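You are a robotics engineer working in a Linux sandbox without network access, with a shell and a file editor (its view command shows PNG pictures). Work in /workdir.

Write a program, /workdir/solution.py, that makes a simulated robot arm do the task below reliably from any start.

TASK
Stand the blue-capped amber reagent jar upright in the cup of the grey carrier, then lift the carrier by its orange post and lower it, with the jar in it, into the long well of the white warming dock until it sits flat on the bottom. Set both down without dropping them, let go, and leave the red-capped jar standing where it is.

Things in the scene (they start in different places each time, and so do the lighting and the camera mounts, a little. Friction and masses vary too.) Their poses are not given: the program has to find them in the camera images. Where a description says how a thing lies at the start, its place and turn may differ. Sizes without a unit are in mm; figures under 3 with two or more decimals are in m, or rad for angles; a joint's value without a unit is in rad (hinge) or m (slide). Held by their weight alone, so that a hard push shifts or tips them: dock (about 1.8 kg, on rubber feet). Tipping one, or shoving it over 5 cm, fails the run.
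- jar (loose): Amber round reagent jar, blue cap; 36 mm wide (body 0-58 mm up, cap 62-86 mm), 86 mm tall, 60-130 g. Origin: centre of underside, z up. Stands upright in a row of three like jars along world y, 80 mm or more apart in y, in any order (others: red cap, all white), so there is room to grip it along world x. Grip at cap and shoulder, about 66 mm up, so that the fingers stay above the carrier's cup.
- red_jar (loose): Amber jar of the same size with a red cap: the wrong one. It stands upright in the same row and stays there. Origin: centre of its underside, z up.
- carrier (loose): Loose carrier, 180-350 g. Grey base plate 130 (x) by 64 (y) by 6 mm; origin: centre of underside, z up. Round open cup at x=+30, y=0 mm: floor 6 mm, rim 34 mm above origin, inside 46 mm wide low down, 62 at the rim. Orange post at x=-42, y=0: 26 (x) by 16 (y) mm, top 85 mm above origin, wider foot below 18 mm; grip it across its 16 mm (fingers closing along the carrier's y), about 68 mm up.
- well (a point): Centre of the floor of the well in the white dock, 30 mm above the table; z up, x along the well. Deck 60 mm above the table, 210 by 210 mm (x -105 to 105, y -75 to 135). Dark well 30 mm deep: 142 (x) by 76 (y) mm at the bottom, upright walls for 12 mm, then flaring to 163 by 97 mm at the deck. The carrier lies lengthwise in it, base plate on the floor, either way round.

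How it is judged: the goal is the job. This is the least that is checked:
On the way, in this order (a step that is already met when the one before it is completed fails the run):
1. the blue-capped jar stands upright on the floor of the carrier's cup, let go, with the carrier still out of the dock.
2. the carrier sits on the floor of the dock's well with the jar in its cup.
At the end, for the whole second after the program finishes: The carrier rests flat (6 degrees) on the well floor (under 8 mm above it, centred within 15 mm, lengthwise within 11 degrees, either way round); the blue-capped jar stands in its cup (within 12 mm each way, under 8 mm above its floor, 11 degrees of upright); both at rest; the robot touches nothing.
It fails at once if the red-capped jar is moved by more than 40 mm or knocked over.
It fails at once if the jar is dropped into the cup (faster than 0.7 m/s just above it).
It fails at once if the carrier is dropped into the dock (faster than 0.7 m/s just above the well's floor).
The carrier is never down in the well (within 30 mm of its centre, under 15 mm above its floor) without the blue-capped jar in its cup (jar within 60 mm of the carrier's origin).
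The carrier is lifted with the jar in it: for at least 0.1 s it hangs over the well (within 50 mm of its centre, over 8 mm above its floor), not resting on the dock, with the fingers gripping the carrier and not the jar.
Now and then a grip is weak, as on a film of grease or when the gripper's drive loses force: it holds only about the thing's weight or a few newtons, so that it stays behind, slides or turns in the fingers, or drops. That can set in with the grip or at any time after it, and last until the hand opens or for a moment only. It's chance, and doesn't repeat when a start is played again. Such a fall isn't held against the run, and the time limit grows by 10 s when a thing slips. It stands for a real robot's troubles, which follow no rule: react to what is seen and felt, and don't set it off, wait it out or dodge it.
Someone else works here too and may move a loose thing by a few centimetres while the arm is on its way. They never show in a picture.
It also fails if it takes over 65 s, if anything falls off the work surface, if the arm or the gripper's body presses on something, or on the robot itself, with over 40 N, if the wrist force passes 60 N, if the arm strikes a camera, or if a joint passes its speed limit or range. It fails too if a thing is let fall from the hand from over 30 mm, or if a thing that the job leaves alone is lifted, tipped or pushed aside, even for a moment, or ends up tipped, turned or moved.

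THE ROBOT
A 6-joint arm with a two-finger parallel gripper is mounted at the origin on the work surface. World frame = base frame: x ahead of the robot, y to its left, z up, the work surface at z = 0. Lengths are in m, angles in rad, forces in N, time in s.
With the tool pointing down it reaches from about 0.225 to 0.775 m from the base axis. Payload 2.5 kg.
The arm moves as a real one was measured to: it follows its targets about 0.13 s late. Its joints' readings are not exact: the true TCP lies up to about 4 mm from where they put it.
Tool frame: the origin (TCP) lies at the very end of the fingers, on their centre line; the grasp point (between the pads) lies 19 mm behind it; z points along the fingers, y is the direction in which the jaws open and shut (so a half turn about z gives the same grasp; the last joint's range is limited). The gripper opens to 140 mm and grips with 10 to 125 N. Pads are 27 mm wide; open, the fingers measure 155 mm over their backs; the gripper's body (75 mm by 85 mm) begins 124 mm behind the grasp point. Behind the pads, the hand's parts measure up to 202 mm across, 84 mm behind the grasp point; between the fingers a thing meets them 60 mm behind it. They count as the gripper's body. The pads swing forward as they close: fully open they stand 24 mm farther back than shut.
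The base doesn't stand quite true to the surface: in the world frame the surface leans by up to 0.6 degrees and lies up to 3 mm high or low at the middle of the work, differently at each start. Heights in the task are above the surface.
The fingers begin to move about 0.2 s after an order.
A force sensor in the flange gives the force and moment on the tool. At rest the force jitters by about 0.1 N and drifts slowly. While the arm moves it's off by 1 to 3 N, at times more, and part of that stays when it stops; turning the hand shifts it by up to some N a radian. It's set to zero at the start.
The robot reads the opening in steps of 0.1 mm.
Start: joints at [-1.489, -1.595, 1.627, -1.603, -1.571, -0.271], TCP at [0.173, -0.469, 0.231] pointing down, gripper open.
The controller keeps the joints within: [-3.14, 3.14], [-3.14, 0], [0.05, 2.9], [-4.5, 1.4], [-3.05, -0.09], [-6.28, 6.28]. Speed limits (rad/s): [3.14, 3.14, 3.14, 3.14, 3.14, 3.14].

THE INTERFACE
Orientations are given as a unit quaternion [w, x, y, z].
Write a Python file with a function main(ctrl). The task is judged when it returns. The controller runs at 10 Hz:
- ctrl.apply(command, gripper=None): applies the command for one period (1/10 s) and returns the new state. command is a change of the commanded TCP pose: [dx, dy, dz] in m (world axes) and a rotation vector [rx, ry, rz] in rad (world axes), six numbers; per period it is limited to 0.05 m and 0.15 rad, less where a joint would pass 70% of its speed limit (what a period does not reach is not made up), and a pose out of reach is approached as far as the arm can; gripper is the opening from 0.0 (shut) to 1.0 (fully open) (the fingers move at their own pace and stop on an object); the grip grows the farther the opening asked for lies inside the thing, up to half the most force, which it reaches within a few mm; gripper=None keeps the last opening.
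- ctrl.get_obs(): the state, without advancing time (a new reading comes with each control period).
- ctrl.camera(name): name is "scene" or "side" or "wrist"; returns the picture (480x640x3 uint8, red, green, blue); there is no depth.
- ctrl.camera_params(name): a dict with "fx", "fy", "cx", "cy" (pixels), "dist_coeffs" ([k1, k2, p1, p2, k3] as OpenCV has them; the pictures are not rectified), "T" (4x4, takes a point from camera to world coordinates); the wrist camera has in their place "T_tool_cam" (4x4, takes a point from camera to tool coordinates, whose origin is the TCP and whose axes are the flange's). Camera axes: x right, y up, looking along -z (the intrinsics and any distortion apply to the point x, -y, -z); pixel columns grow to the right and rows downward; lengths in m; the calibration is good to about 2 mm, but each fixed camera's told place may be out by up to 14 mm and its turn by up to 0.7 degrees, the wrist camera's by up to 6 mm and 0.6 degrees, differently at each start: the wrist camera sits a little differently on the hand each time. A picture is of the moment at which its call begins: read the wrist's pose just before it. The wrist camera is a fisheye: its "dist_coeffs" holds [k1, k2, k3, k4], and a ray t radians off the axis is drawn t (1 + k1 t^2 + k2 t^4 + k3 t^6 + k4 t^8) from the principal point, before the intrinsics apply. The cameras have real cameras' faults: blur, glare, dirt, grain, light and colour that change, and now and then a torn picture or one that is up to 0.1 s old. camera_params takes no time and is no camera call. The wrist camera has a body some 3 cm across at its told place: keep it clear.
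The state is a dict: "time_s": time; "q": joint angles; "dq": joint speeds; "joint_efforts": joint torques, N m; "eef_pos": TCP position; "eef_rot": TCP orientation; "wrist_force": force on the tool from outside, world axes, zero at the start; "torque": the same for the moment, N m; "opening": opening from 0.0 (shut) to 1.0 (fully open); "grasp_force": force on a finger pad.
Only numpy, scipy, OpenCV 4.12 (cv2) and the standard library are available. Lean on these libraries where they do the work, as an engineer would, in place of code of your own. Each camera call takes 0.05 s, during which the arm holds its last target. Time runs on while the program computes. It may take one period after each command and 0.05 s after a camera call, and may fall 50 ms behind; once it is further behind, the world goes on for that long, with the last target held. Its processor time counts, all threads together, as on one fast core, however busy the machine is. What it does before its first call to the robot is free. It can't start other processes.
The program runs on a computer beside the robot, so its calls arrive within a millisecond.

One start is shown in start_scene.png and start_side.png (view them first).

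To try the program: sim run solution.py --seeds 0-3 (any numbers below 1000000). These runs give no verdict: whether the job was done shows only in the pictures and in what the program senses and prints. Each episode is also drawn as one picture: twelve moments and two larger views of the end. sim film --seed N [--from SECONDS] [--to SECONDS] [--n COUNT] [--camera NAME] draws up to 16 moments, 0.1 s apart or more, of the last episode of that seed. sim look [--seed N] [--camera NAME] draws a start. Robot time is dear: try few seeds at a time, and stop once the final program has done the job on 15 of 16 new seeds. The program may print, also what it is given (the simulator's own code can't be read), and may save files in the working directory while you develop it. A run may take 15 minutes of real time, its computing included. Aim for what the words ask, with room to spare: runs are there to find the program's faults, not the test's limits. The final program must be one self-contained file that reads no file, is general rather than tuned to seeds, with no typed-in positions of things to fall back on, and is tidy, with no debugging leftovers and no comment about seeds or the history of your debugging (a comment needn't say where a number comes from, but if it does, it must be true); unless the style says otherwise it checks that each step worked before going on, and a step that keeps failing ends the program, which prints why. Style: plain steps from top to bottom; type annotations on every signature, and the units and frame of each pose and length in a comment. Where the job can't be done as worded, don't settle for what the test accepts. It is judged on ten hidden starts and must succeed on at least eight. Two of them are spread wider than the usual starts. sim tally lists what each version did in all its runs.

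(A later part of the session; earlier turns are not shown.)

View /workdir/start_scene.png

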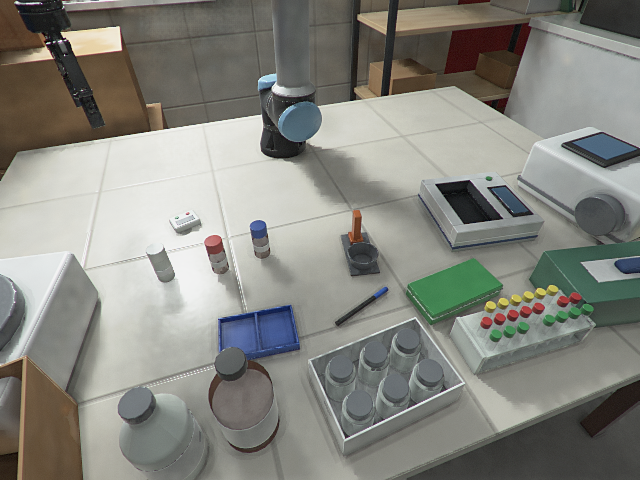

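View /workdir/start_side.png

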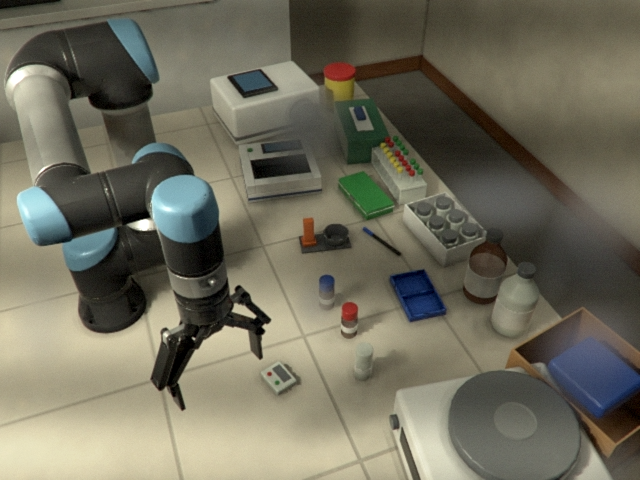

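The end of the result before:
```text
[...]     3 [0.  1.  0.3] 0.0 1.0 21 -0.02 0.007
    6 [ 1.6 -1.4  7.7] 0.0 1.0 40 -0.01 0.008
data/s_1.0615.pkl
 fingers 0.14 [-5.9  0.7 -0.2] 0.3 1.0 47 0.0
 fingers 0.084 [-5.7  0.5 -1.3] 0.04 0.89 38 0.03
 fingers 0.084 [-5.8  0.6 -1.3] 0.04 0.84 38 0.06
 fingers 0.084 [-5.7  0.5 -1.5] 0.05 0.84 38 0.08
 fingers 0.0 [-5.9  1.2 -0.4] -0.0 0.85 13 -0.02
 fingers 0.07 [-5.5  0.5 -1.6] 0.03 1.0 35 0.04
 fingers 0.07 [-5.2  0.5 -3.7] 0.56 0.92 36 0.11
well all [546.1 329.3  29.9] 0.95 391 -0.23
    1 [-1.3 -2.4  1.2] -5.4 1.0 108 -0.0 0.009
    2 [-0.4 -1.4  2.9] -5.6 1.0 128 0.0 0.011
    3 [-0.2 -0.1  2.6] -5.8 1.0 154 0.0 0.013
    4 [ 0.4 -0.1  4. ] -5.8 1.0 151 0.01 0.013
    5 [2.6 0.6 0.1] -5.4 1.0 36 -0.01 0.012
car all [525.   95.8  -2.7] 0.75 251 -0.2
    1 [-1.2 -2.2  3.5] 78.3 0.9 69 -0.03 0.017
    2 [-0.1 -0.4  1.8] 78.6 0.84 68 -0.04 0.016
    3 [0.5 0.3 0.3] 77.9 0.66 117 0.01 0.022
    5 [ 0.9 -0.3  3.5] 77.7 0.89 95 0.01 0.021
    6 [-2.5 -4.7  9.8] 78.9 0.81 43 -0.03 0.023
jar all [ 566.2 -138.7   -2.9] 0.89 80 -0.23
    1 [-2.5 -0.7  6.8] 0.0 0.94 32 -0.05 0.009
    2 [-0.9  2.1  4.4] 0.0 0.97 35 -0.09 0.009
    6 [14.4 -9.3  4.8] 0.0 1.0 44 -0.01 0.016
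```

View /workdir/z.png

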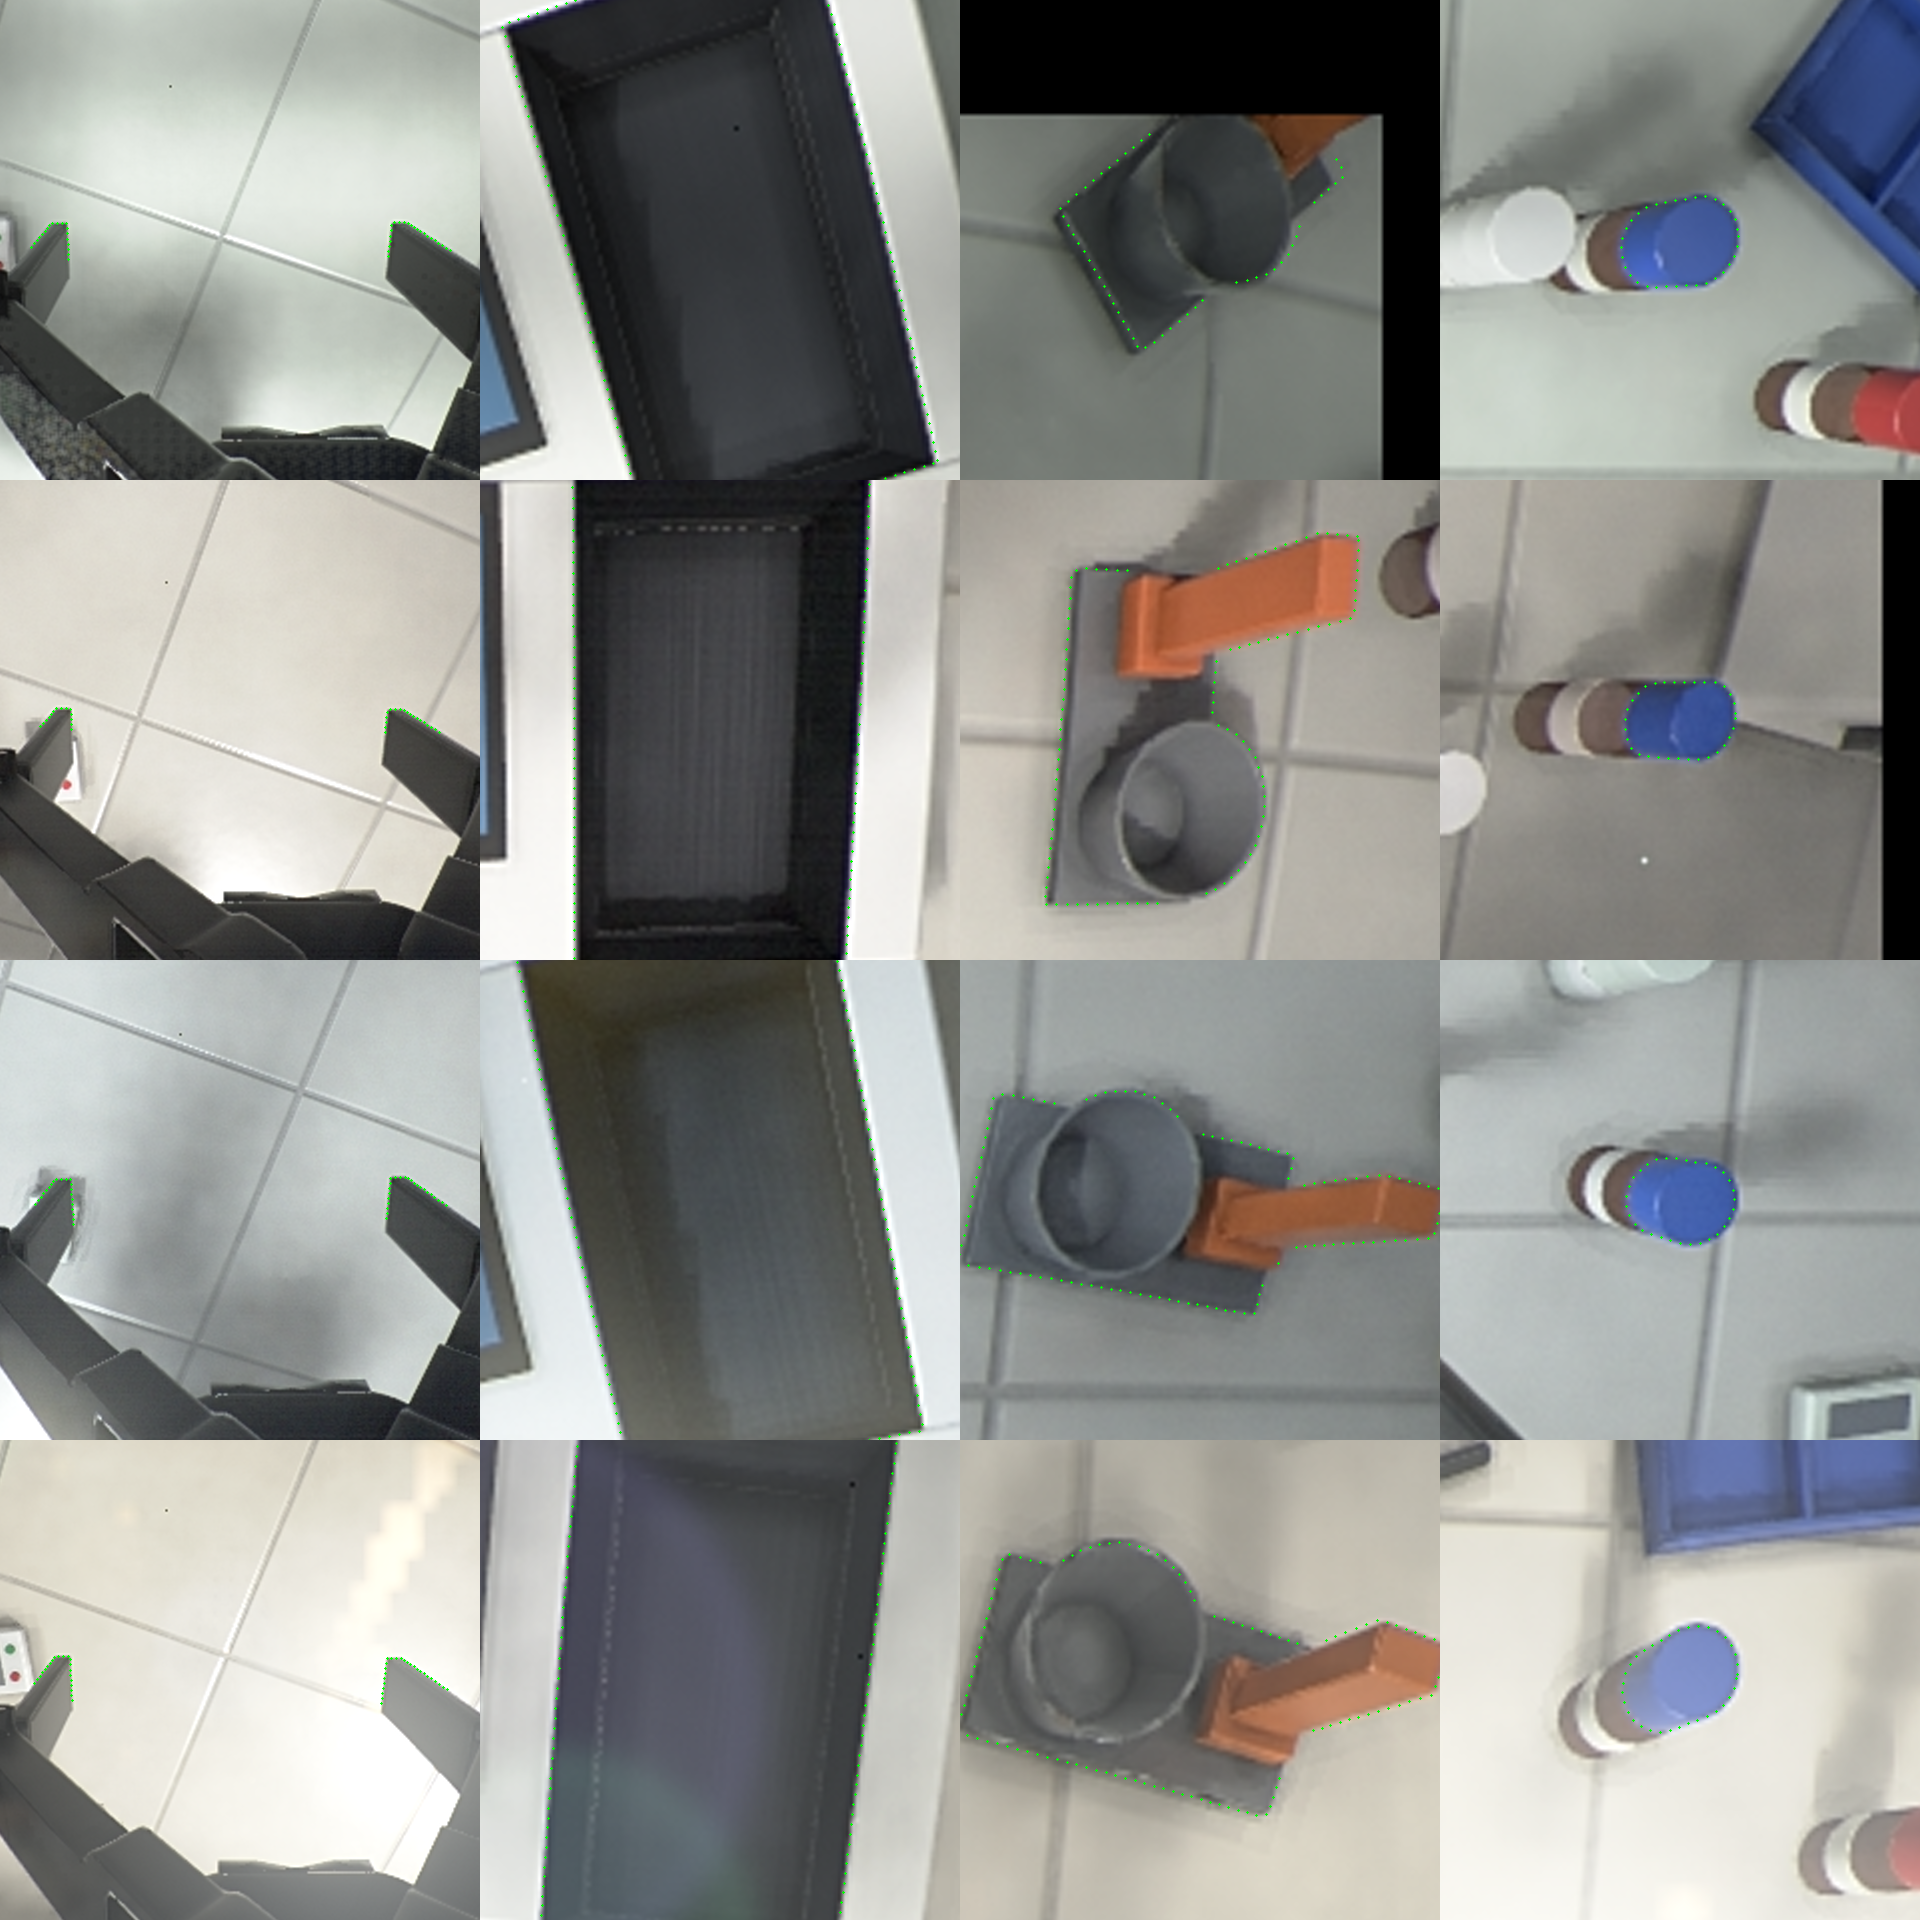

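```bash
cd /workdir; cat > solution.py <<'E'
"""Stand the blue-capped jar in the carrier's cup, then set the carrier in the dock's well.

Lengths are in m, angles in rad, forces in N and times in s. A pose is a 4x4 matrix that takes
points from a thing's own frame to the world (base) frame, unless its comment names another frame.
Everything is located by fitting its outline to pictures from the wrist camera.
"""
import itertools
from typing import Any, NamedTuple, Sequence

import cv2
import numpy as np
from numpy.typing import ArrayLike
from scipy.ndimage import gaussian_filter1d, maximum_filter
from scipy.optimize import least_squares
from scipy.spatial.transform import Rotation

Array = np.ndarray


class StepFailed(Exception):
    """A step did not work; the message says why."""


# ---------------------------------------------------------------- geometry

def pose(position: ArrayLike = (0, 0, 0), turn: ArrayLike = (0, 0, 0)) -> Array:
    """Pose from a position (m) and a rotation vector (rad), both in the parent frame."""
    matrix = np.eye(4)
    matrix[:3, :3] = cv2.Rodrigues(np.asarray(turn, float))[0]
    matrix[:3, 3] = position
    return matrix


def transform(frame: Array, points: ArrayLike) -> Array:
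    """Points (m) given in `frame`, expressed in its parent frame."""
    return np.asarray(points) @ frame[:3, :3].T + frame[:3, 3]


def heading(frame: Array) -> float:
    """Direction of a frame's x axis about the parent's z axis (rad)."""
    return float(np.arctan2(frame[1, 0], frame[0, 0]))


def nearest(angle: float, to: float, period: float) -> float:
    """`angle` plus the whole number of periods that brings it closest to `to` (all rad)."""
    return angle + period * round((to - angle) / period)


def box(x: Sequence[float], y: Sequence[float], z: Sequence[float]) -> Array:
    """Corners of a box with the given bounds (m, the thing's frame)."""
    return np.array(list(itertools.product(x, y, z)), float)


def rings(*sections: tuple[float, float], x: float = 0.0) -> Array:
    """Points on level circles (radius, height) around the upright axis at `x` (m, the thing's frame)."""
    angles = np.linspace(0, 2 * np.pi, 28, endpoint=False)
    return np.array([(x + r * np.cos(a), r * np.sin(a), z) for r, z in sections for a in angles])


# ---------------------------------------------------------------- shapes

class Part(NamedTuple):
    """A convex piece of a thing."""
    points: Array               # m, the thing's frame
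    tone: Array | None = None   # RGB weights that make it stand out; None if it only hides others


Shape = list[Part]

DARK = np.array([-1.0, -1.0, -1.0]) / 3
BLUE = np.array([-0.5, -0.5, 1.0])
ORANGE = np.array([1.0, 0.0, -1.0])
UP = np.array([0.0, 0.0, 1.0])

# Jar frame, m.
JAR_WIDTH = 0.036
JAR_GRIP = np.array([0.0, 0.0, 0.066])
CAP = [Part(rings((0.0175, 0.062), (0.0175, 0.086)), BLUE)]
JAR_OUTLINE = rings((0.019, 0.0), (0.019, 0.086))

# Carrier frame, m.
POST_WIDTH = 0.016
POST_GRIP = np.array([-0.042, 0.0, 0.068])
CUP_FLOOR = np.array([0.030, 0.0, 0.006])
POST = Part(box((-0.055, -0.029), (-0.008, 0.008), (0.018, 0.085)), ORANGE)
FOOT = Part(box((-0.060, -0.024), (-0.016, 0.016), (0.006, 0.018)))
PLATE = Part(box((-0.065, 0.065), (-0.032, 0.032), (0.0, 0.006)), DARK)
CUP = Part(rings((0.026, 0.006), (0.033, 0.034), x=CUP_FLOOR[0]), DARK)
JAR_IN_CUP = Part(rings((0.023, 0.006), (0.023, 0.092), x=CUP_FLOOR[0]))
CARRIER = [POST, FOOT, PLATE, CUP]
LOADED_CARRIER = CARRIER + [JAR_IN_CUP]

# Well frame, m.
WELL_DEPTH = 0.030
WELL = [Part(box((-0.0815, 0.0815), (-0.0485, 0.0485), (WELL_DEPTH,)), DARK)]
WELL_FLOOR_HEIGHT = 0.030   # m above the table

# Tool frame, m.
STROKE = 0.140              # opening of the fully open fingers
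GRASP_DEPTH = 0.019         # how far the grasp point lies behind the TCP


def hand_shape(width: float) -> Shape:
    """Pads, links and body (tool frame) of the hand when it is `width` (m) open."""
    link, pivot = 0.100, 0.0055   # m: the pads swing back on links this long as they open
    tip = np.sqrt(link ** 2 - (width / 2 - pivot) ** 2) - link
    parts = [Part(box((-0.10, 0.04), (-0.06, 0.06), (-0.16, -0.145)))]
    for side in (-1, 1):
        face = side * width / 2
        parts.append(Part(box((-0.0135, 0.0135), (face, face + side * 0.0065), (tip, tip - 0.065)), DARK))
        parts.append(Part(np.vstack([box((-0.02, 0.02), (face, face + side * 0.045), (tip - 0.052,)),
                                     box((-0.02, 0.024), (side * 0.006, side * 0.075), (-0.15,))])))
    return parts


# ---------------------------------------------------------------- seeing

# How far a fit is expected to move a pose: along x, y, z (m) and about them (rad), in the thing's
# own frame. Zero holds that coordinate fixed.
SLIDE = (0.02, 0.02, 0.002, 0, 0, 0)
SLIDE_AND_TURN = (0.02, 0.02, 0.002, 0, 0, 0.2)
MOUNT_ERROR = (0.005, 0.005, 0.005, 0, 0, 0.006)
GOOD_FIT = 0.6              # share of an outline that must lie on edges in the picture
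REACH = (0.225, 0.80)       # m from the base axis within which things are looked for
CELL = 0.003                # m per pixel of a plan view


class Fit(NamedTuple):
    pose: Array             # world frame
    quality: float          # share of the visible outline that lies on edges, 0 to 1


class View:
    """A wrist picture with the poses it was taken from."""

    def __init__(self, image: Array, lens: dict, tool: Array, mount: Array, width: float) -> None:
        """`tool`: world frame; `mount`: camera (OpenCV axes) in the tool frame; `width`: opening, m."""
        self.image = image.astype(np.float32)
        self.matrix = np.array([[lens["fx"], 0, lens["cx"]], [0, lens["fy"], lens["cy"]], [0, 0, 1]])
        self.distortion = np.asarray(lens["dist_coeffs"], float)
        self.tool = tool
        self.camera = tool @ mount
        self.hidden = [transform(tool, part.points) for part in hand_shape(width)]   # m, world

    def project(self, points: Array) -> Array:
        """Pixels of world points (m)."""
        local = transform(np.linalg.inv(self.camera), points)
        flat = local[:, :2] / np.maximum(local[:, 2:], 1e-3)
        return cv2.fisheye.distortPoints(flat[None], self.matrix, self.distortion)[0]

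    def sample(self, pixels: Array) -> Array:
        """Colours at a 2-D array of pixels."""
        return cv2.remap(self.image, pixels.astype(np.float32), None, cv2.INTER_LINEAR,
                         borderMode=cv2.BORDER_REPLICATE)

    def plan(self, height: float) -> tuple[Array, Array]:
        """The picture laid on the level plane at `height` (m, world): colours and world points."""
        span = np.arange(-0.42, 0.42, CELL)
        x, y = np.meshgrid(self.camera[0, 3] + span, self.camera[1, 3] + span)
        points = np.dstack([x, y, np.full_like(x, height)])
        return self.sample(self.project(points.reshape(-1, 3)).reshape(*x.shape, 2)), points


def outline(view: View, shape: Shape, at: Array) -> tuple[Array, Array, Array]:
    """Visible outline of a shape at pose `at`: points (m, its frame), outward image normals, tones."""
    solids = [transform(at, part.points) for part in shape] + view.hidden
    drawn = [view.project(solid).astype(np.float32) for solid in solids]
    corners = [cv2.convexHull(pixels, returnPoints=False)[:, 0] for pixels in drawn]
    hulls = [pixels[order] for pixels, order in zip(drawn, corners)]
    rows = []
    for part, order, hull in zip(shape, corners, hulls):
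        if part.tone is None:
            continue
        sides = np.roll(hull, -1, axis=0) - hull
        lengths = np.linalg.norm(sides, axis=1)
        along = np.r_[0, np.cumsum(lengths)]
        stations = np.arange(0, along[-1], max(2.5, along[-1] / 150))
        share, side = np.modf(np.interp(stations, along, np.arange(len(along))))
        side = side.astype(int) % len(order)
        ends = part.points[order]
        points = ends[side] + share[:, None] * (np.roll(ends, -1, axis=0) - ends)[side]
        normals = sides[side, ::-1] * (1, -1) / lengths[side, None]
        pixels = view.project(transform(at, points))
        seen = np.all((pixels > 3) & (pixels < np.array(view.image.shape[1::-1]) - 4), axis=1)
        for other in hulls:
            if other is not hull:
                seen &= [cv2.pointPolygonTest(other, pixel, True) < -2 for pixel in pixels.tolist()]
        rows.append(np.c_[points, normals, np.tile(part.tone, (len(points), 1))][seen])
    table = np.vstack(rows)
    return table[:, :3], table[:, 3:5], table[:, 5:]


def fit(view: View, shape: Shape, guess: Array, freedom: Sequence[float],
        searches: Sequence[int] = (8, 4, 2)) -> Fit:
    """Move the pose `guess` until the outline lies on edges, sought `searches` pixels to each side."""
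    axes = np.diag(freedom)[:, np.flatnonzero(freedom)]
    change = np.zeros(axes.shape[1])

    def moved(by: Array) -> Array:
        return guess @ pose(*np.split(axes @ by, 2))

    def misses(by: Array) -> Array:
        return np.sum((view.project(transform(moved(by), points)) - edges) * normals, axis=1)[sharp]

    def costs(by: Array) -> Array:
        miss = misses(by)
        return np.r_[miss / np.hypot(1, 3 * miss / search) * 8 / np.sqrt(len(points)), by]

    for search in searches:
        points, normals, tones = outline(view, shape, moved(change))
        if len(points) < 8:
            return Fit(guess, 0.0)
        pixels = view.project(transform(moved(change), points))
        offsets = np.arange(-search - 1, search + 1.1, 0.25)
        colours = view.sample(pixels[:, None] + offsets[:, None] * normals[:, None])
        profiles = np.einsum("psc,pc->ps", colours, tones)
        falls = -4 * gaussian_filter1d(profiles, 3, axis=1, order=1, mode="nearest")   # levels per pixel
        edges = pixels + offsets[falls.argmax(axis=1), None] * normals
        sharp = falls.max(axis=1) > 6
        change = least_squares(costs, change, max_nfev=12).x
    return Fit(moved(change), float(np.sum(np.abs(misses(change)) < 1.2) / len(points)))


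def best(fits: Sequence[Fit]) -> Fit:
    """The fit of highest quality; one of no quality if there is none."""
    return max(fits, key=lambda found: found.quality, default=Fit(np.eye(4), 0.0))


def peaks(score: Array, points: Array, least: float, count: int) -> list[tuple[int, int]]:
    """Cells of a plan view (`points`: m, world) that hold its highest maxima within the arm's reach."""
    radius = np.hypot(points[..., 0], points[..., 1])
    top = (score == maximum_filter(score, 9)) & (score > least) & (radius > REACH[0]) & (radius < REACH[1])
    return sorted(zip(*np.nonzero(top)), key=lambda cell: -score[cell])[:count]


def spots(tone: Array) -> Array:
    """How much each cell of a plan view stands out as a patch some 3 cm across."""
    return cv2.GaussianBlur(tone, None, 0.009 / CELL) - cv2.GaussianBlur(tone, None, 0.022 / CELL)


def find_jar(view: View, floor: float = 0.0) -> Fit:
    """The blue-capped jar, standing at height `floor` (m, world)."""
    colours, points = view.plan(floor + 0.075)
    return best([fit(view, CAP, pose((*points[cell][:2], floor)), SLIDE, (5, 3, 2))
                 for cell in peaks(spots(colours @ BLUE), points, 10, 8)])


def find_carrier(view: View, shape: Shape, floor: float = 0.0) -> Fit:
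    """The carrier, standing at height `floor` (m, world): an orange patch with a dark plate beside it."""
    colours, points = view.plan(floor + 0.045)
    red, green, blue = cv2.split(colours)
    on_plate = box(np.linspace(-0.02, 0.06, 9), (-0.024, 0.024), (0.006,))
    beside_plate = on_plate * (1, 1.8, 0)
    fits = []
    for cell in peaks(spots(np.minimum(red - green, 2 * (green - blue)).clip(0)), points, 8, 3):
        guesses = [pose((*points[cell][:2], floor), UP * yaw) @ pose((-POST_GRIP[0], 0, 0))
                   for yaw in np.radians(np.arange(0, 360, 8))]
        inside, outside = (view.sample(np.array([view.project(transform(guess, probes)) for guess in guesses]))
                           for probes in (on_plate, beside_plate))
        contrast = np.mean((inside - 0.7 * outside) @ DARK, axis=1)
        tops = np.flatnonzero(contrast == maximum_filter(contrast, 5, mode="wrap"))
        fits += [fit(view, shape, guesses[i], SLIDE_AND_TURN, (10, 6, 3, 2))
                 for i in tops[np.argsort(-contrast[tops])][:2]]
    return best(fits)


def find_well(view: View) -> Fit:
    """The dock's well: a dark, colourless rectangle in a white border."""
    colours, points = view.plan(WELL_FLOOR_HEIGHT + WELL_DEPTH)
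    blackness = colours.min(axis=2) - 2 * colours.max(axis=2)
    x, y = np.meshgrid(*[np.arange(-40, 41) * CELL] * 2)
    half_length, half_width = WELL[0].points.max(axis=0)[:2]
    yaws = np.radians(np.arange(-90, 90, 6))
    scores = []
    for yaw in yaws:
        beyond_rim = np.maximum(np.abs(x * np.cos(yaw) + y * np.sin(yaw)) - half_length,
                                np.abs(y * np.cos(yaw) - x * np.sin(yaw)) - half_width)
        wall, deck = np.abs(beyond_rim + 0.008) < 0.007, np.abs(beyond_rim - 0.008) < 0.007
        scores.append(cv2.filter2D(blackness, -1, wall / wall.sum() - deck / deck.sum()))
    turn = yaws[np.argmax(scores, axis=0)]
    return best([fit(view, WELL, pose(points[cell] - UP * WELL_DEPTH, UP * turn[cell]), SLIDE_AND_TURN)
                 for cell in peaks(np.max(scores, axis=0), points, 20, 3)])


# ---------------------------------------------------------------- moving

PERIOD = 0.1                # s
FREE_SPEED = 0.40           # m/s, peak, with an empty hand
LOADED_SPEED = 0.28         # m/s, peak, with something in the hand
TURN_SPEED = 1.4            # rad/s, peak
TOUCH_SPEED = 0.010         # m/s, when feeling for a surface
TOUCH_FORCE = 5.0           # N upward that counts as contact
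YAW_LIMIT = 4.8             # rad, world; keeps the last joint within its range


def hand_turn(yaw: float, tilt: float) -> Rotation:
    """Tool orientation (world): pointing down, x toward `yaw`, fingers swung `tilt` toward x (rad)."""
    return Rotation.from_euler("ZYX", [yaw, -tilt, np.pi])


class Arm:
    """The robot, with its commanded pose and its wrist camera's mount."""

    def __init__(self, ctrl: Any) -> None:
        self.ctrl = ctrl
        self.lens = ctrl.camera_params("wrist")
        self.mount = self.lens["T_tool_cam"] @ np.diag([1.0, -1.0, -1.0, 1.0])   # camera in the tool frame
        self.position = self.tool()[:3, 3]   # commanded TCP, m, world
        self.yaw = heading(self.tool())      # commanded, rad, as in hand_turn
        self.tilt = 0.0                      # commanded, rad, as in hand_turn

    def tool(self) -> Array:
        """Measured pose of the tool (world)."""
        state = self.ctrl.get_obs()
        return pose(state["eef_pos"], Rotation.from_quat(state["eef_rot"], scalar_first=True).as_rotvec())

    def width(self) -> float:
        """Measured opening (m)."""
        return self.ctrl.get_obs()["opening"] * STROKE

    def force(self) -> Array:
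        """Force on the tool (N, world axes)."""
        return np.array(self.ctrl.get_obs()["wrist_force"])

    def look(self) -> View:
        """Take a wrist picture."""
        tool, width = self.tool(), self.width()
        return View(self.ctrl.camera("wrist"), self.lens, tool, self.mount, width)

    def facing(self, yaw: float, period: float = 2 * np.pi) -> float:
        """The yaw (rad, world) equal to `yaw` up to `period` that the wrist reaches soonest."""
        yaw = nearest(yaw, self.yaw, period)
        return yaw - np.sign(yaw) * period if abs(yaw) > YAW_LIMIT else yaw

    def step(self, position: Array, yaw: float, tilt: float, width: float | None = None) -> None:
        """Command a TCP position (m, world), orientation (rad) and opening (m) for one period."""
        turn = hand_turn(yaw, tilt) * hand_turn(self.yaw, self.tilt).inv()
        self.ctrl.apply(np.r_[position - self.position, turn.as_rotvec()],
                        None if width is None else width / STROKE)
        self.position, self.yaw, self.tilt = position, yaw, tilt

    def wait(self, periods: int, width: float | None = None) -> None:
        """Hold the commanded pose, ordering the opening `width` (m) if given."""
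        for _ in range(periods):
            self.step(self.position, self.yaw, self.tilt, width)

    def move(self, position: ArrayLike, yaw: float | None = None, tilt: float | None = None,
             width: float | None = None, speed: float = FREE_SPEED, settle: int = 4) -> None:
        """Move the TCP smoothly and straight to `position` (m, world), then rest `settle` periods."""
        start = np.r_[self.position, self.yaw, self.tilt]
        way = np.r_[position, self.yaw if yaw is None else yaw, self.tilt if tilt is None else tilt] - start
        distance = np.linalg.norm(way[:3])
        duration = np.pi / 2 * max(distance / speed, np.linalg.norm(way[3:]) / TURN_SPEED,
                                   np.sqrt(0.4 * distance / speed))
        for phase in np.linspace(0, np.pi, int(duration / PERIOD) + 2)[1:]:
            target = start + way * (1 - np.cos(phase)) / 2
            self.step(target[:3], target[3], target[4], width)
        self.wait(settle)

    def move_to_height(self, height: float, speed: float = FREE_SPEED, settle: int = 4) -> None:
        """Move the TCP straight up or down to `height` (m, world)."""
        self.move((*self.position[:2], height), speed=speed, settle=settle)

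    def lower_until_touch(self, lowest: float, speed: float = TOUCH_SPEED) -> bool:
        """Lower the TCP until something pushes back (True) or it is at `lowest` (m, world)."""
        free = self.force()[2]
        while self.tool()[2, 3] > lowest + 0.001:
            self.step(self.position - UP * min(speed * PERIOD, self.position[2] - lowest), self.yaw, self.tilt)
            if self.force()[2] - free > TOUCH_FORCE:
                self.step(np.r_[self.position[:2], self.tool()[2, 3]], self.yaw, self.tilt)
                return True
        return False

    def grip(self, width: float) -> bool:
        """Close the fingers; True if they stop on something `width` (m) wide."""
        self.wait(3 + int(np.ceil((self.width() - width) / 0.025)), width=0.0)
        self.wait(1)
        return self.holds(width)

    def holds(self, width: float) -> bool:
        """Whether something `width` (m) wide is between the closed fingers."""
        return abs(self.width() - width) < 0.006


# ---------------------------------------------------------------- steps

SURVEY_POSITIONS = [(0.36, -0.20, 0.30), (0.36, 0.18, 0.30), (0.45, 0.0, 0.30),
                    (0.28, 0.38, 0.30), (0.28, 0.0, 0.30), (0.28, -0.35, 0.30)]
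TRAVEL_HEIGHT = 0.155
JAR_OPENING = 0.085
POST_OPENING = 0.060


def calibrate_camera(arm: Arm) -> None:
    for _ in range(3):
        view = arm.look()
        view.hidden = []
        hand = fit(view, hand_shape(arm.width()), view.tool, MOUNT_ERROR, (12, 8, 4, 2))
        print("cal", hand.quality, (np.linalg.inv(view.tool) @ hand.pose)[:3, 3])
        if hand.quality > 0.85:
            arm.mount = np.linalg.inv(hand.pose) @ view.camera
            return
        arm.move(arm.position + (0.02, 0.04, 0.02))
    raise StepFailed("the fingertips were not recognised in the wrist picture")


def P(name, f):
    print("  ", name, np.round(f.pose[:3, 3] * 1000, 1), round(np.degrees(heading(f.pose)), 1), round(f.quality, 2))


def main(ctrl: Any) -> None:
    arm = Arm(ctrl)
    calibrate_camera(arm)
    J, C, W = [], [], []
    for p in SURVEY_POSITIONS[:2]:
        arm.move(p, 0.0)
        v = arm.look()
        J.append(find_jar(v)); C.append(find_carrier(v, CARRIER)); W.append(find_well(v))
        P("jar", J[-1]); P("car", C[-1]); P("well", W[-1])
    jar, carrier, well = best(J).pose, best(C).pose, best(W).pose
    yaw = nearest(np.pi / 2, heading(carrier), np.pi)
    arm.move((*jar[:2, 3], 0.11), yaw, width=JAR_OPENING)
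    f = find_jar(arm.look()); P("jar", f); jar = f.pose
    arm.move((*jar[:2, 3], 0.10), settle=0)
    arm.move_to_height(0.047)
    P("jar", fit(arm.look(), CAP, jar, SLIDE))
    print(arm.grip(JAR_WIDTH), arm.width())
    P("jar", fit(arm.look(), CAP, jar, SLIDE))
    arm.move_to_height(0.062, LOADED_SPEED, 3); arm.look()
    arm.move_to_height(TRAVEL_HEIGHT, LOADED_SPEED, 0)
    arm.move((*transform(carrier, (-0.08, 0, 0))[:2], TRAVEL_HEIGHT), arm.facing(heading(carrier)), speed=LOADED_SPEED)
    def look():
        v = arm.look(); v.hidden.append(JAR_OUTLINE + v.tool[:3, 3] - UP * 0.047); return v
    f = find_carrier(look(), CARRIER); P("car", f); carrier = f.pose
    arm.move((*transform(carrier, CUP_FLOOR)[:2], TRAVEL_HEIGHT), arm.facing(heading(carrier)), speed=LOADED_SPEED)
    P("car", fit(look(), CARRIER, carrier, SLIDE_AND_TURN))
    arm.move_to_height(0.095, LOADED_SPEED)
    P("car", fit(look(), CARRIER, carrier, SLIDE_AND_TURN))
    print(arm.lower_until_touch(0.060, 0.03), arm.lower_until_touch(0.04), arm.position)
    arm.wait(4, POST_OPENING)
    arm.move_to_height(0.115, settle=0)
    arm.move((*transform(carrier, POST_GRIP)[:2], 0.115))
    v = arm.look(); f = find_carrier(v, LOADED_CARRIER); P("car", f); carrier = f.pose
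    P("jar", find_jar(v, 0.006)); print(transform(carrier, CUP_FLOOR))
    arm.move((*transform(carrier, POST_GRIP)[:2], 0.10), arm.facing(heading(carrier)), settle=0)
    arm.move_to_height(0.049)
    P("car", fit(arm.look(), LOADED_CARRIER, carrier, SLIDE_AND_TURN))
    print(arm.grip(POST_WIDTH), arm.width())
    P("car", fit(arm.look(), LOADED_CARRIER, carrier, SLIDE_AND_TURN))
    arm.move_to_height(0.064, LOADED_SPEED, 3); arm.look()
    arm.move_to_height(TRAVEL_HEIGHT, LOADED_SPEED, 0)
    yaw = arm.facing(heading(well), np.pi)
    well = pose(well[:3, 3], UP * yaw)
    arm.move((*transform(well, POST_GRIP)[:2], TRAVEL_HEIGHT), yaw, speed=LOADED_SPEED)
    v = arm.look(); P("well", fit(v, WELL, well, SLIDE_AND_TURN))
    arm.move_to_height(0.12, LOADED_SPEED); arm.look()
    print(arm.lower_until_touch(0.088, 0.03), arm.lower_until_touch(0.06), arm.position)
    arm.look()
    arm.wait(4, POST_OPENING)
    arm.move_to_height(0.17)
    arm.look()
E
cat > rec.py <<'E'

# ---- development recorder
import pickle as _pk
np.set_printoptions(precision=4,suppress=True,linewidth=200)
class _Rec:
    def __init__(s,c): s.c=c;s.log=[];s.shots=[]
    def apply(s,cmd,gripper=None):
        o=s.c.apply(cmd,gripper);s.log.append((np.array(cmd),gripper,o));return o
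    def get_obs(s): return s.c.get_obs()
    def camera_params(s,n): return s.c.camera_params(n)
    def camera(s,n):
        o=s.c.get_obs();I=s.c.camera(n);s.shots.append((n,o,I));return I
_main=main
def main(ctrl):
    r=_Rec(ctrl)
    try: _main(r)
    finally: _pk.dump((ctrl.camera_params('wrist'),r.shots,r.log),open('data/r_%s.pkl'%SEED,'wb'))
E
cat > go.sh <<'E'
#!/bin/bash
# usage: go.sh seed...   (runs solution.py + $EXTRA + recorder)
for s in "$@"; do ( cat solution.py; echo "SEED='$s'"; cat $EXTRA rec.py ) > dev_$s.py; sim run dev_$s.py --seeds $s; rm dev_$s.py; done
E
chmod +x go.sh
cat > t2.py <<'E'
from solution import *
import pickle,glob,time
for f in sorted(glob.glob('data/s_*')):
    Pm,s,l=pickle.load(open(f,'rb'));L=Pm['wrist'];mount=L['T_tool_cam']@np.diag([1,-1,-1,1]);print(f)
    for k,(n,o,I) in enumerate([x for x in s if x[0]=='wrist']):
        v=View(I,L,pose(o['eef_pos'],Rotation.from_quat(o['eef_rot'],scalar_first=True).as_rotvec()),mount,o['opening']*.14)
        if k==0:
            v.hidden=[];h=fit(v,hand_shape(.14),v.tool,MOUNT_ERROR,(12,8,4,2));mount=np.linalg.inv(h.pose)@v.camera;print(h.quality);continue
        out=''
        for fn in (find_jar,lambda v:find_carrier(v,CARRIER),find_well):
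            t=time.process_time();r=fn(v);out+='%28s %6.1f q%.2f t%.2f |'%(np.round(r.pose[:3,3]*1e3,1),np.degrees(heading(r.pose)),r.quality,time.process_time()-t)
        print(out)
E
python3 -c "
import numpy as np;np.set_printoptions(suppress=True);exec(open('t2.py').read())"
```

```text
data/s_1.0470.pkl
1.0
      [ 492.1 -201.7   -0.2]    0.0 q1.00 t0.16 |      [ 677.8 -118.7    0.7]  130.7 q0.98 t0.23 |         [644.9 -64.5  29.8]  -77.6 q0.28 t0.24 |
      [ 491.1 -201.    -0.8]    0.0 q1.00 t0.21 |      [ 675.2 -117.4    0.3]  130.9 q0.94 t0.22 |         [510.8 282.8  31.5]   16.9 q1.00 t0.23 |
         [469.1 370.4   0.6]    0.0 q0.40 t0.10 |      [ 674.1 -116.4   -0.6]  130.7 q0.96 t0.11 |         [510.  282.3  30.3]   16.7 q1.00 t0.25 |
         [520.5 384.7   0.2]    0.0 q0.36 t0.08 |                  [0. 0. 0.]    0.0 q0.00 t0.01 |         [509.7 281.3  30.1]   16.8 q1.00 t0.25 |
         [644.3  60.5  -0. ]    0.0 q0.09 t0.03 |                  [0. 0. 0.]    0.0 q0.00 t0.01 |         [510.5 280.5  31.1]   16.8 q1.00 t0.23 |
      [ 491.9 -203.1   -0.1]    0.0 q0.93 t0.07 |      [ 677.1 -120.3    0.1]  130.2 q0.91 t0.22 |      [ 254.9 -540.1   30.1]   46.1 q0.40 t0.24 |
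data/s_1.0561.pkl
0.975609756097561
      [ 468.6 -408.9   -1.3]    0.0 q0.97 t0.16 |         [481.9 -25.1  -0.2] -178.0 q0.70 t0.12 |         [419.4 223.2  30.4]    2.6 q1.00 t0.25 |
         [466.6 321.   -0.2]    0.0 q0.50 t0.19 |         [481.6 -23.   -0.4] -177.5 q0.94 t0.11 |         [419.4 223.5  30.1]    2.5 q1.00 t0.23 |
         [463.1 324.7   0.1]    0.0 q0.33 t0.15 |         [523.4 -28.2  -0.1]  -50.7 q0.28 t0.22 |         [419.5 223.   30.1]    2.4 q1.00 t0.24 |
         [461.8 324.    0.1]    0.0 q0.31 t0.07 |                  [0. 0. 0.]    0.0 q0.00 t0.02 |         [419.9 222.7  31. ]    2.4 q1.00 t0.23 |
         [662.4  20.4   0.2]    0.0 q0.22 t0.04 |         [482.  -23.5  -0.5] -177.6 q0.87 t0.12 |         [419.8 222.5  31.6]    2.4 q1.00 t0.25 |
      [ 590.2 -260.2   -0.1]    0.0 q0.42 t0.13 |         [517.4   6.   -0.2]   88.7 q0.57 t0.23 |      [ 266.3 -499.2   30.2]   68.8 q0.45 t0.22 |
data/s_1.0567.pkl
1.0
      [ 405.4 -157.5   -0.7]    0.0 q1.00 t0.17 |         [458.8  22.4   0.2]   82.2 q0.78 t0.12 |         [218.9 -57.5  30. ]  -30.0 q0.00 t0.20 |
      [ 405.6 -156.4   -0.6]    0.0 q1.00 t0.22 |         [458.6  24.   -0.3]   82.4 q0.86 t0.10 |         [544.5 397.2  30.4]   10.0 q1.00 t0.23 |
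         [566.1 490.3  -0.1]    0.0 q0.29 t0.12 |         [457.9  25.3  -1. ]   82.1 q0.91 t0.23 |         [544.2 396.6  29.9]   10.1 q1.00 t0.24 |
         [516.3 481.2  -0.1]    0.0 q0.29 t0.08 |                  [0. 0. 0.]    0.0 q0.00 t0.01 |         [545.  395.7  29. ]   10.1 q1.00 t0.25 |
         [635.7  40.7  -0. ]    0.0 q0.07 t0.04 |         [459.3  21.5   0.3]   82.4 q0.94 t0.12 |      [ 214.5 -357.1   30.3]  -91.0 q0.25 t0.22 |
      [ 405.9 -158.8   -0.5]    0.0 q1.00 t0.17 |         [460.6  33.2   0.7]   82.4 q0.53 t0.13 |      [ 638.5 -390.1   30. ]  -42.0 q0.00 t0.20 |
data/s_1.0615.pkl
0.9814814814814815
      [ 565.  -139.4   -0.5]    0.0 q0.91 t0.21 |         [524.3  93.8   0.4]   78.2 q0.94 t0.19 |      [ 118.7 -543.6   30. ]   36.0 q0.00 t0.20 |
      [ 565.8 -138.2   -0.8]    0.0 q0.97 t0.21 |         [525.1  95.2   0.1]   78.3 q0.82 t0.11 |         [546.4 328.3  31.8]   -5.7 q1.00 t0.23 |
         [618.3 -93.1  -0. ]    0.0 q0.35 t0.11 |         [525.   96.4  -0.8]   77.7 q0.65 t0.23 |         [546.2 328.9  31.9]   -5.9 q1.00 t0.25 |
         [544.9 422.    0. ]    0.0 q0.31 t0.07 |                  [0. 0. 0.]    0.0 q0.00 t0.01 |         [547.2 329.1  32.6]   -5.9 q1.00 t0.25 |
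         [511.2  90.1  -0. ]    0.0 q0.16 t0.07 |         [526.2  95.5   0.6]   77.6 q0.90 t0.11 |         [585.4 359.6  30.1]  -95.5 q1.00 t0.23 |
      [ 582.5 -148.1   -1.1]    0.0 q0.98 t0.17 |         [524.2  94.7   0.7] -101.4 q0.80 t0.19 |      [ 264.8 -543.5   30.4]   59.2 q0.50 t0.24 |
```

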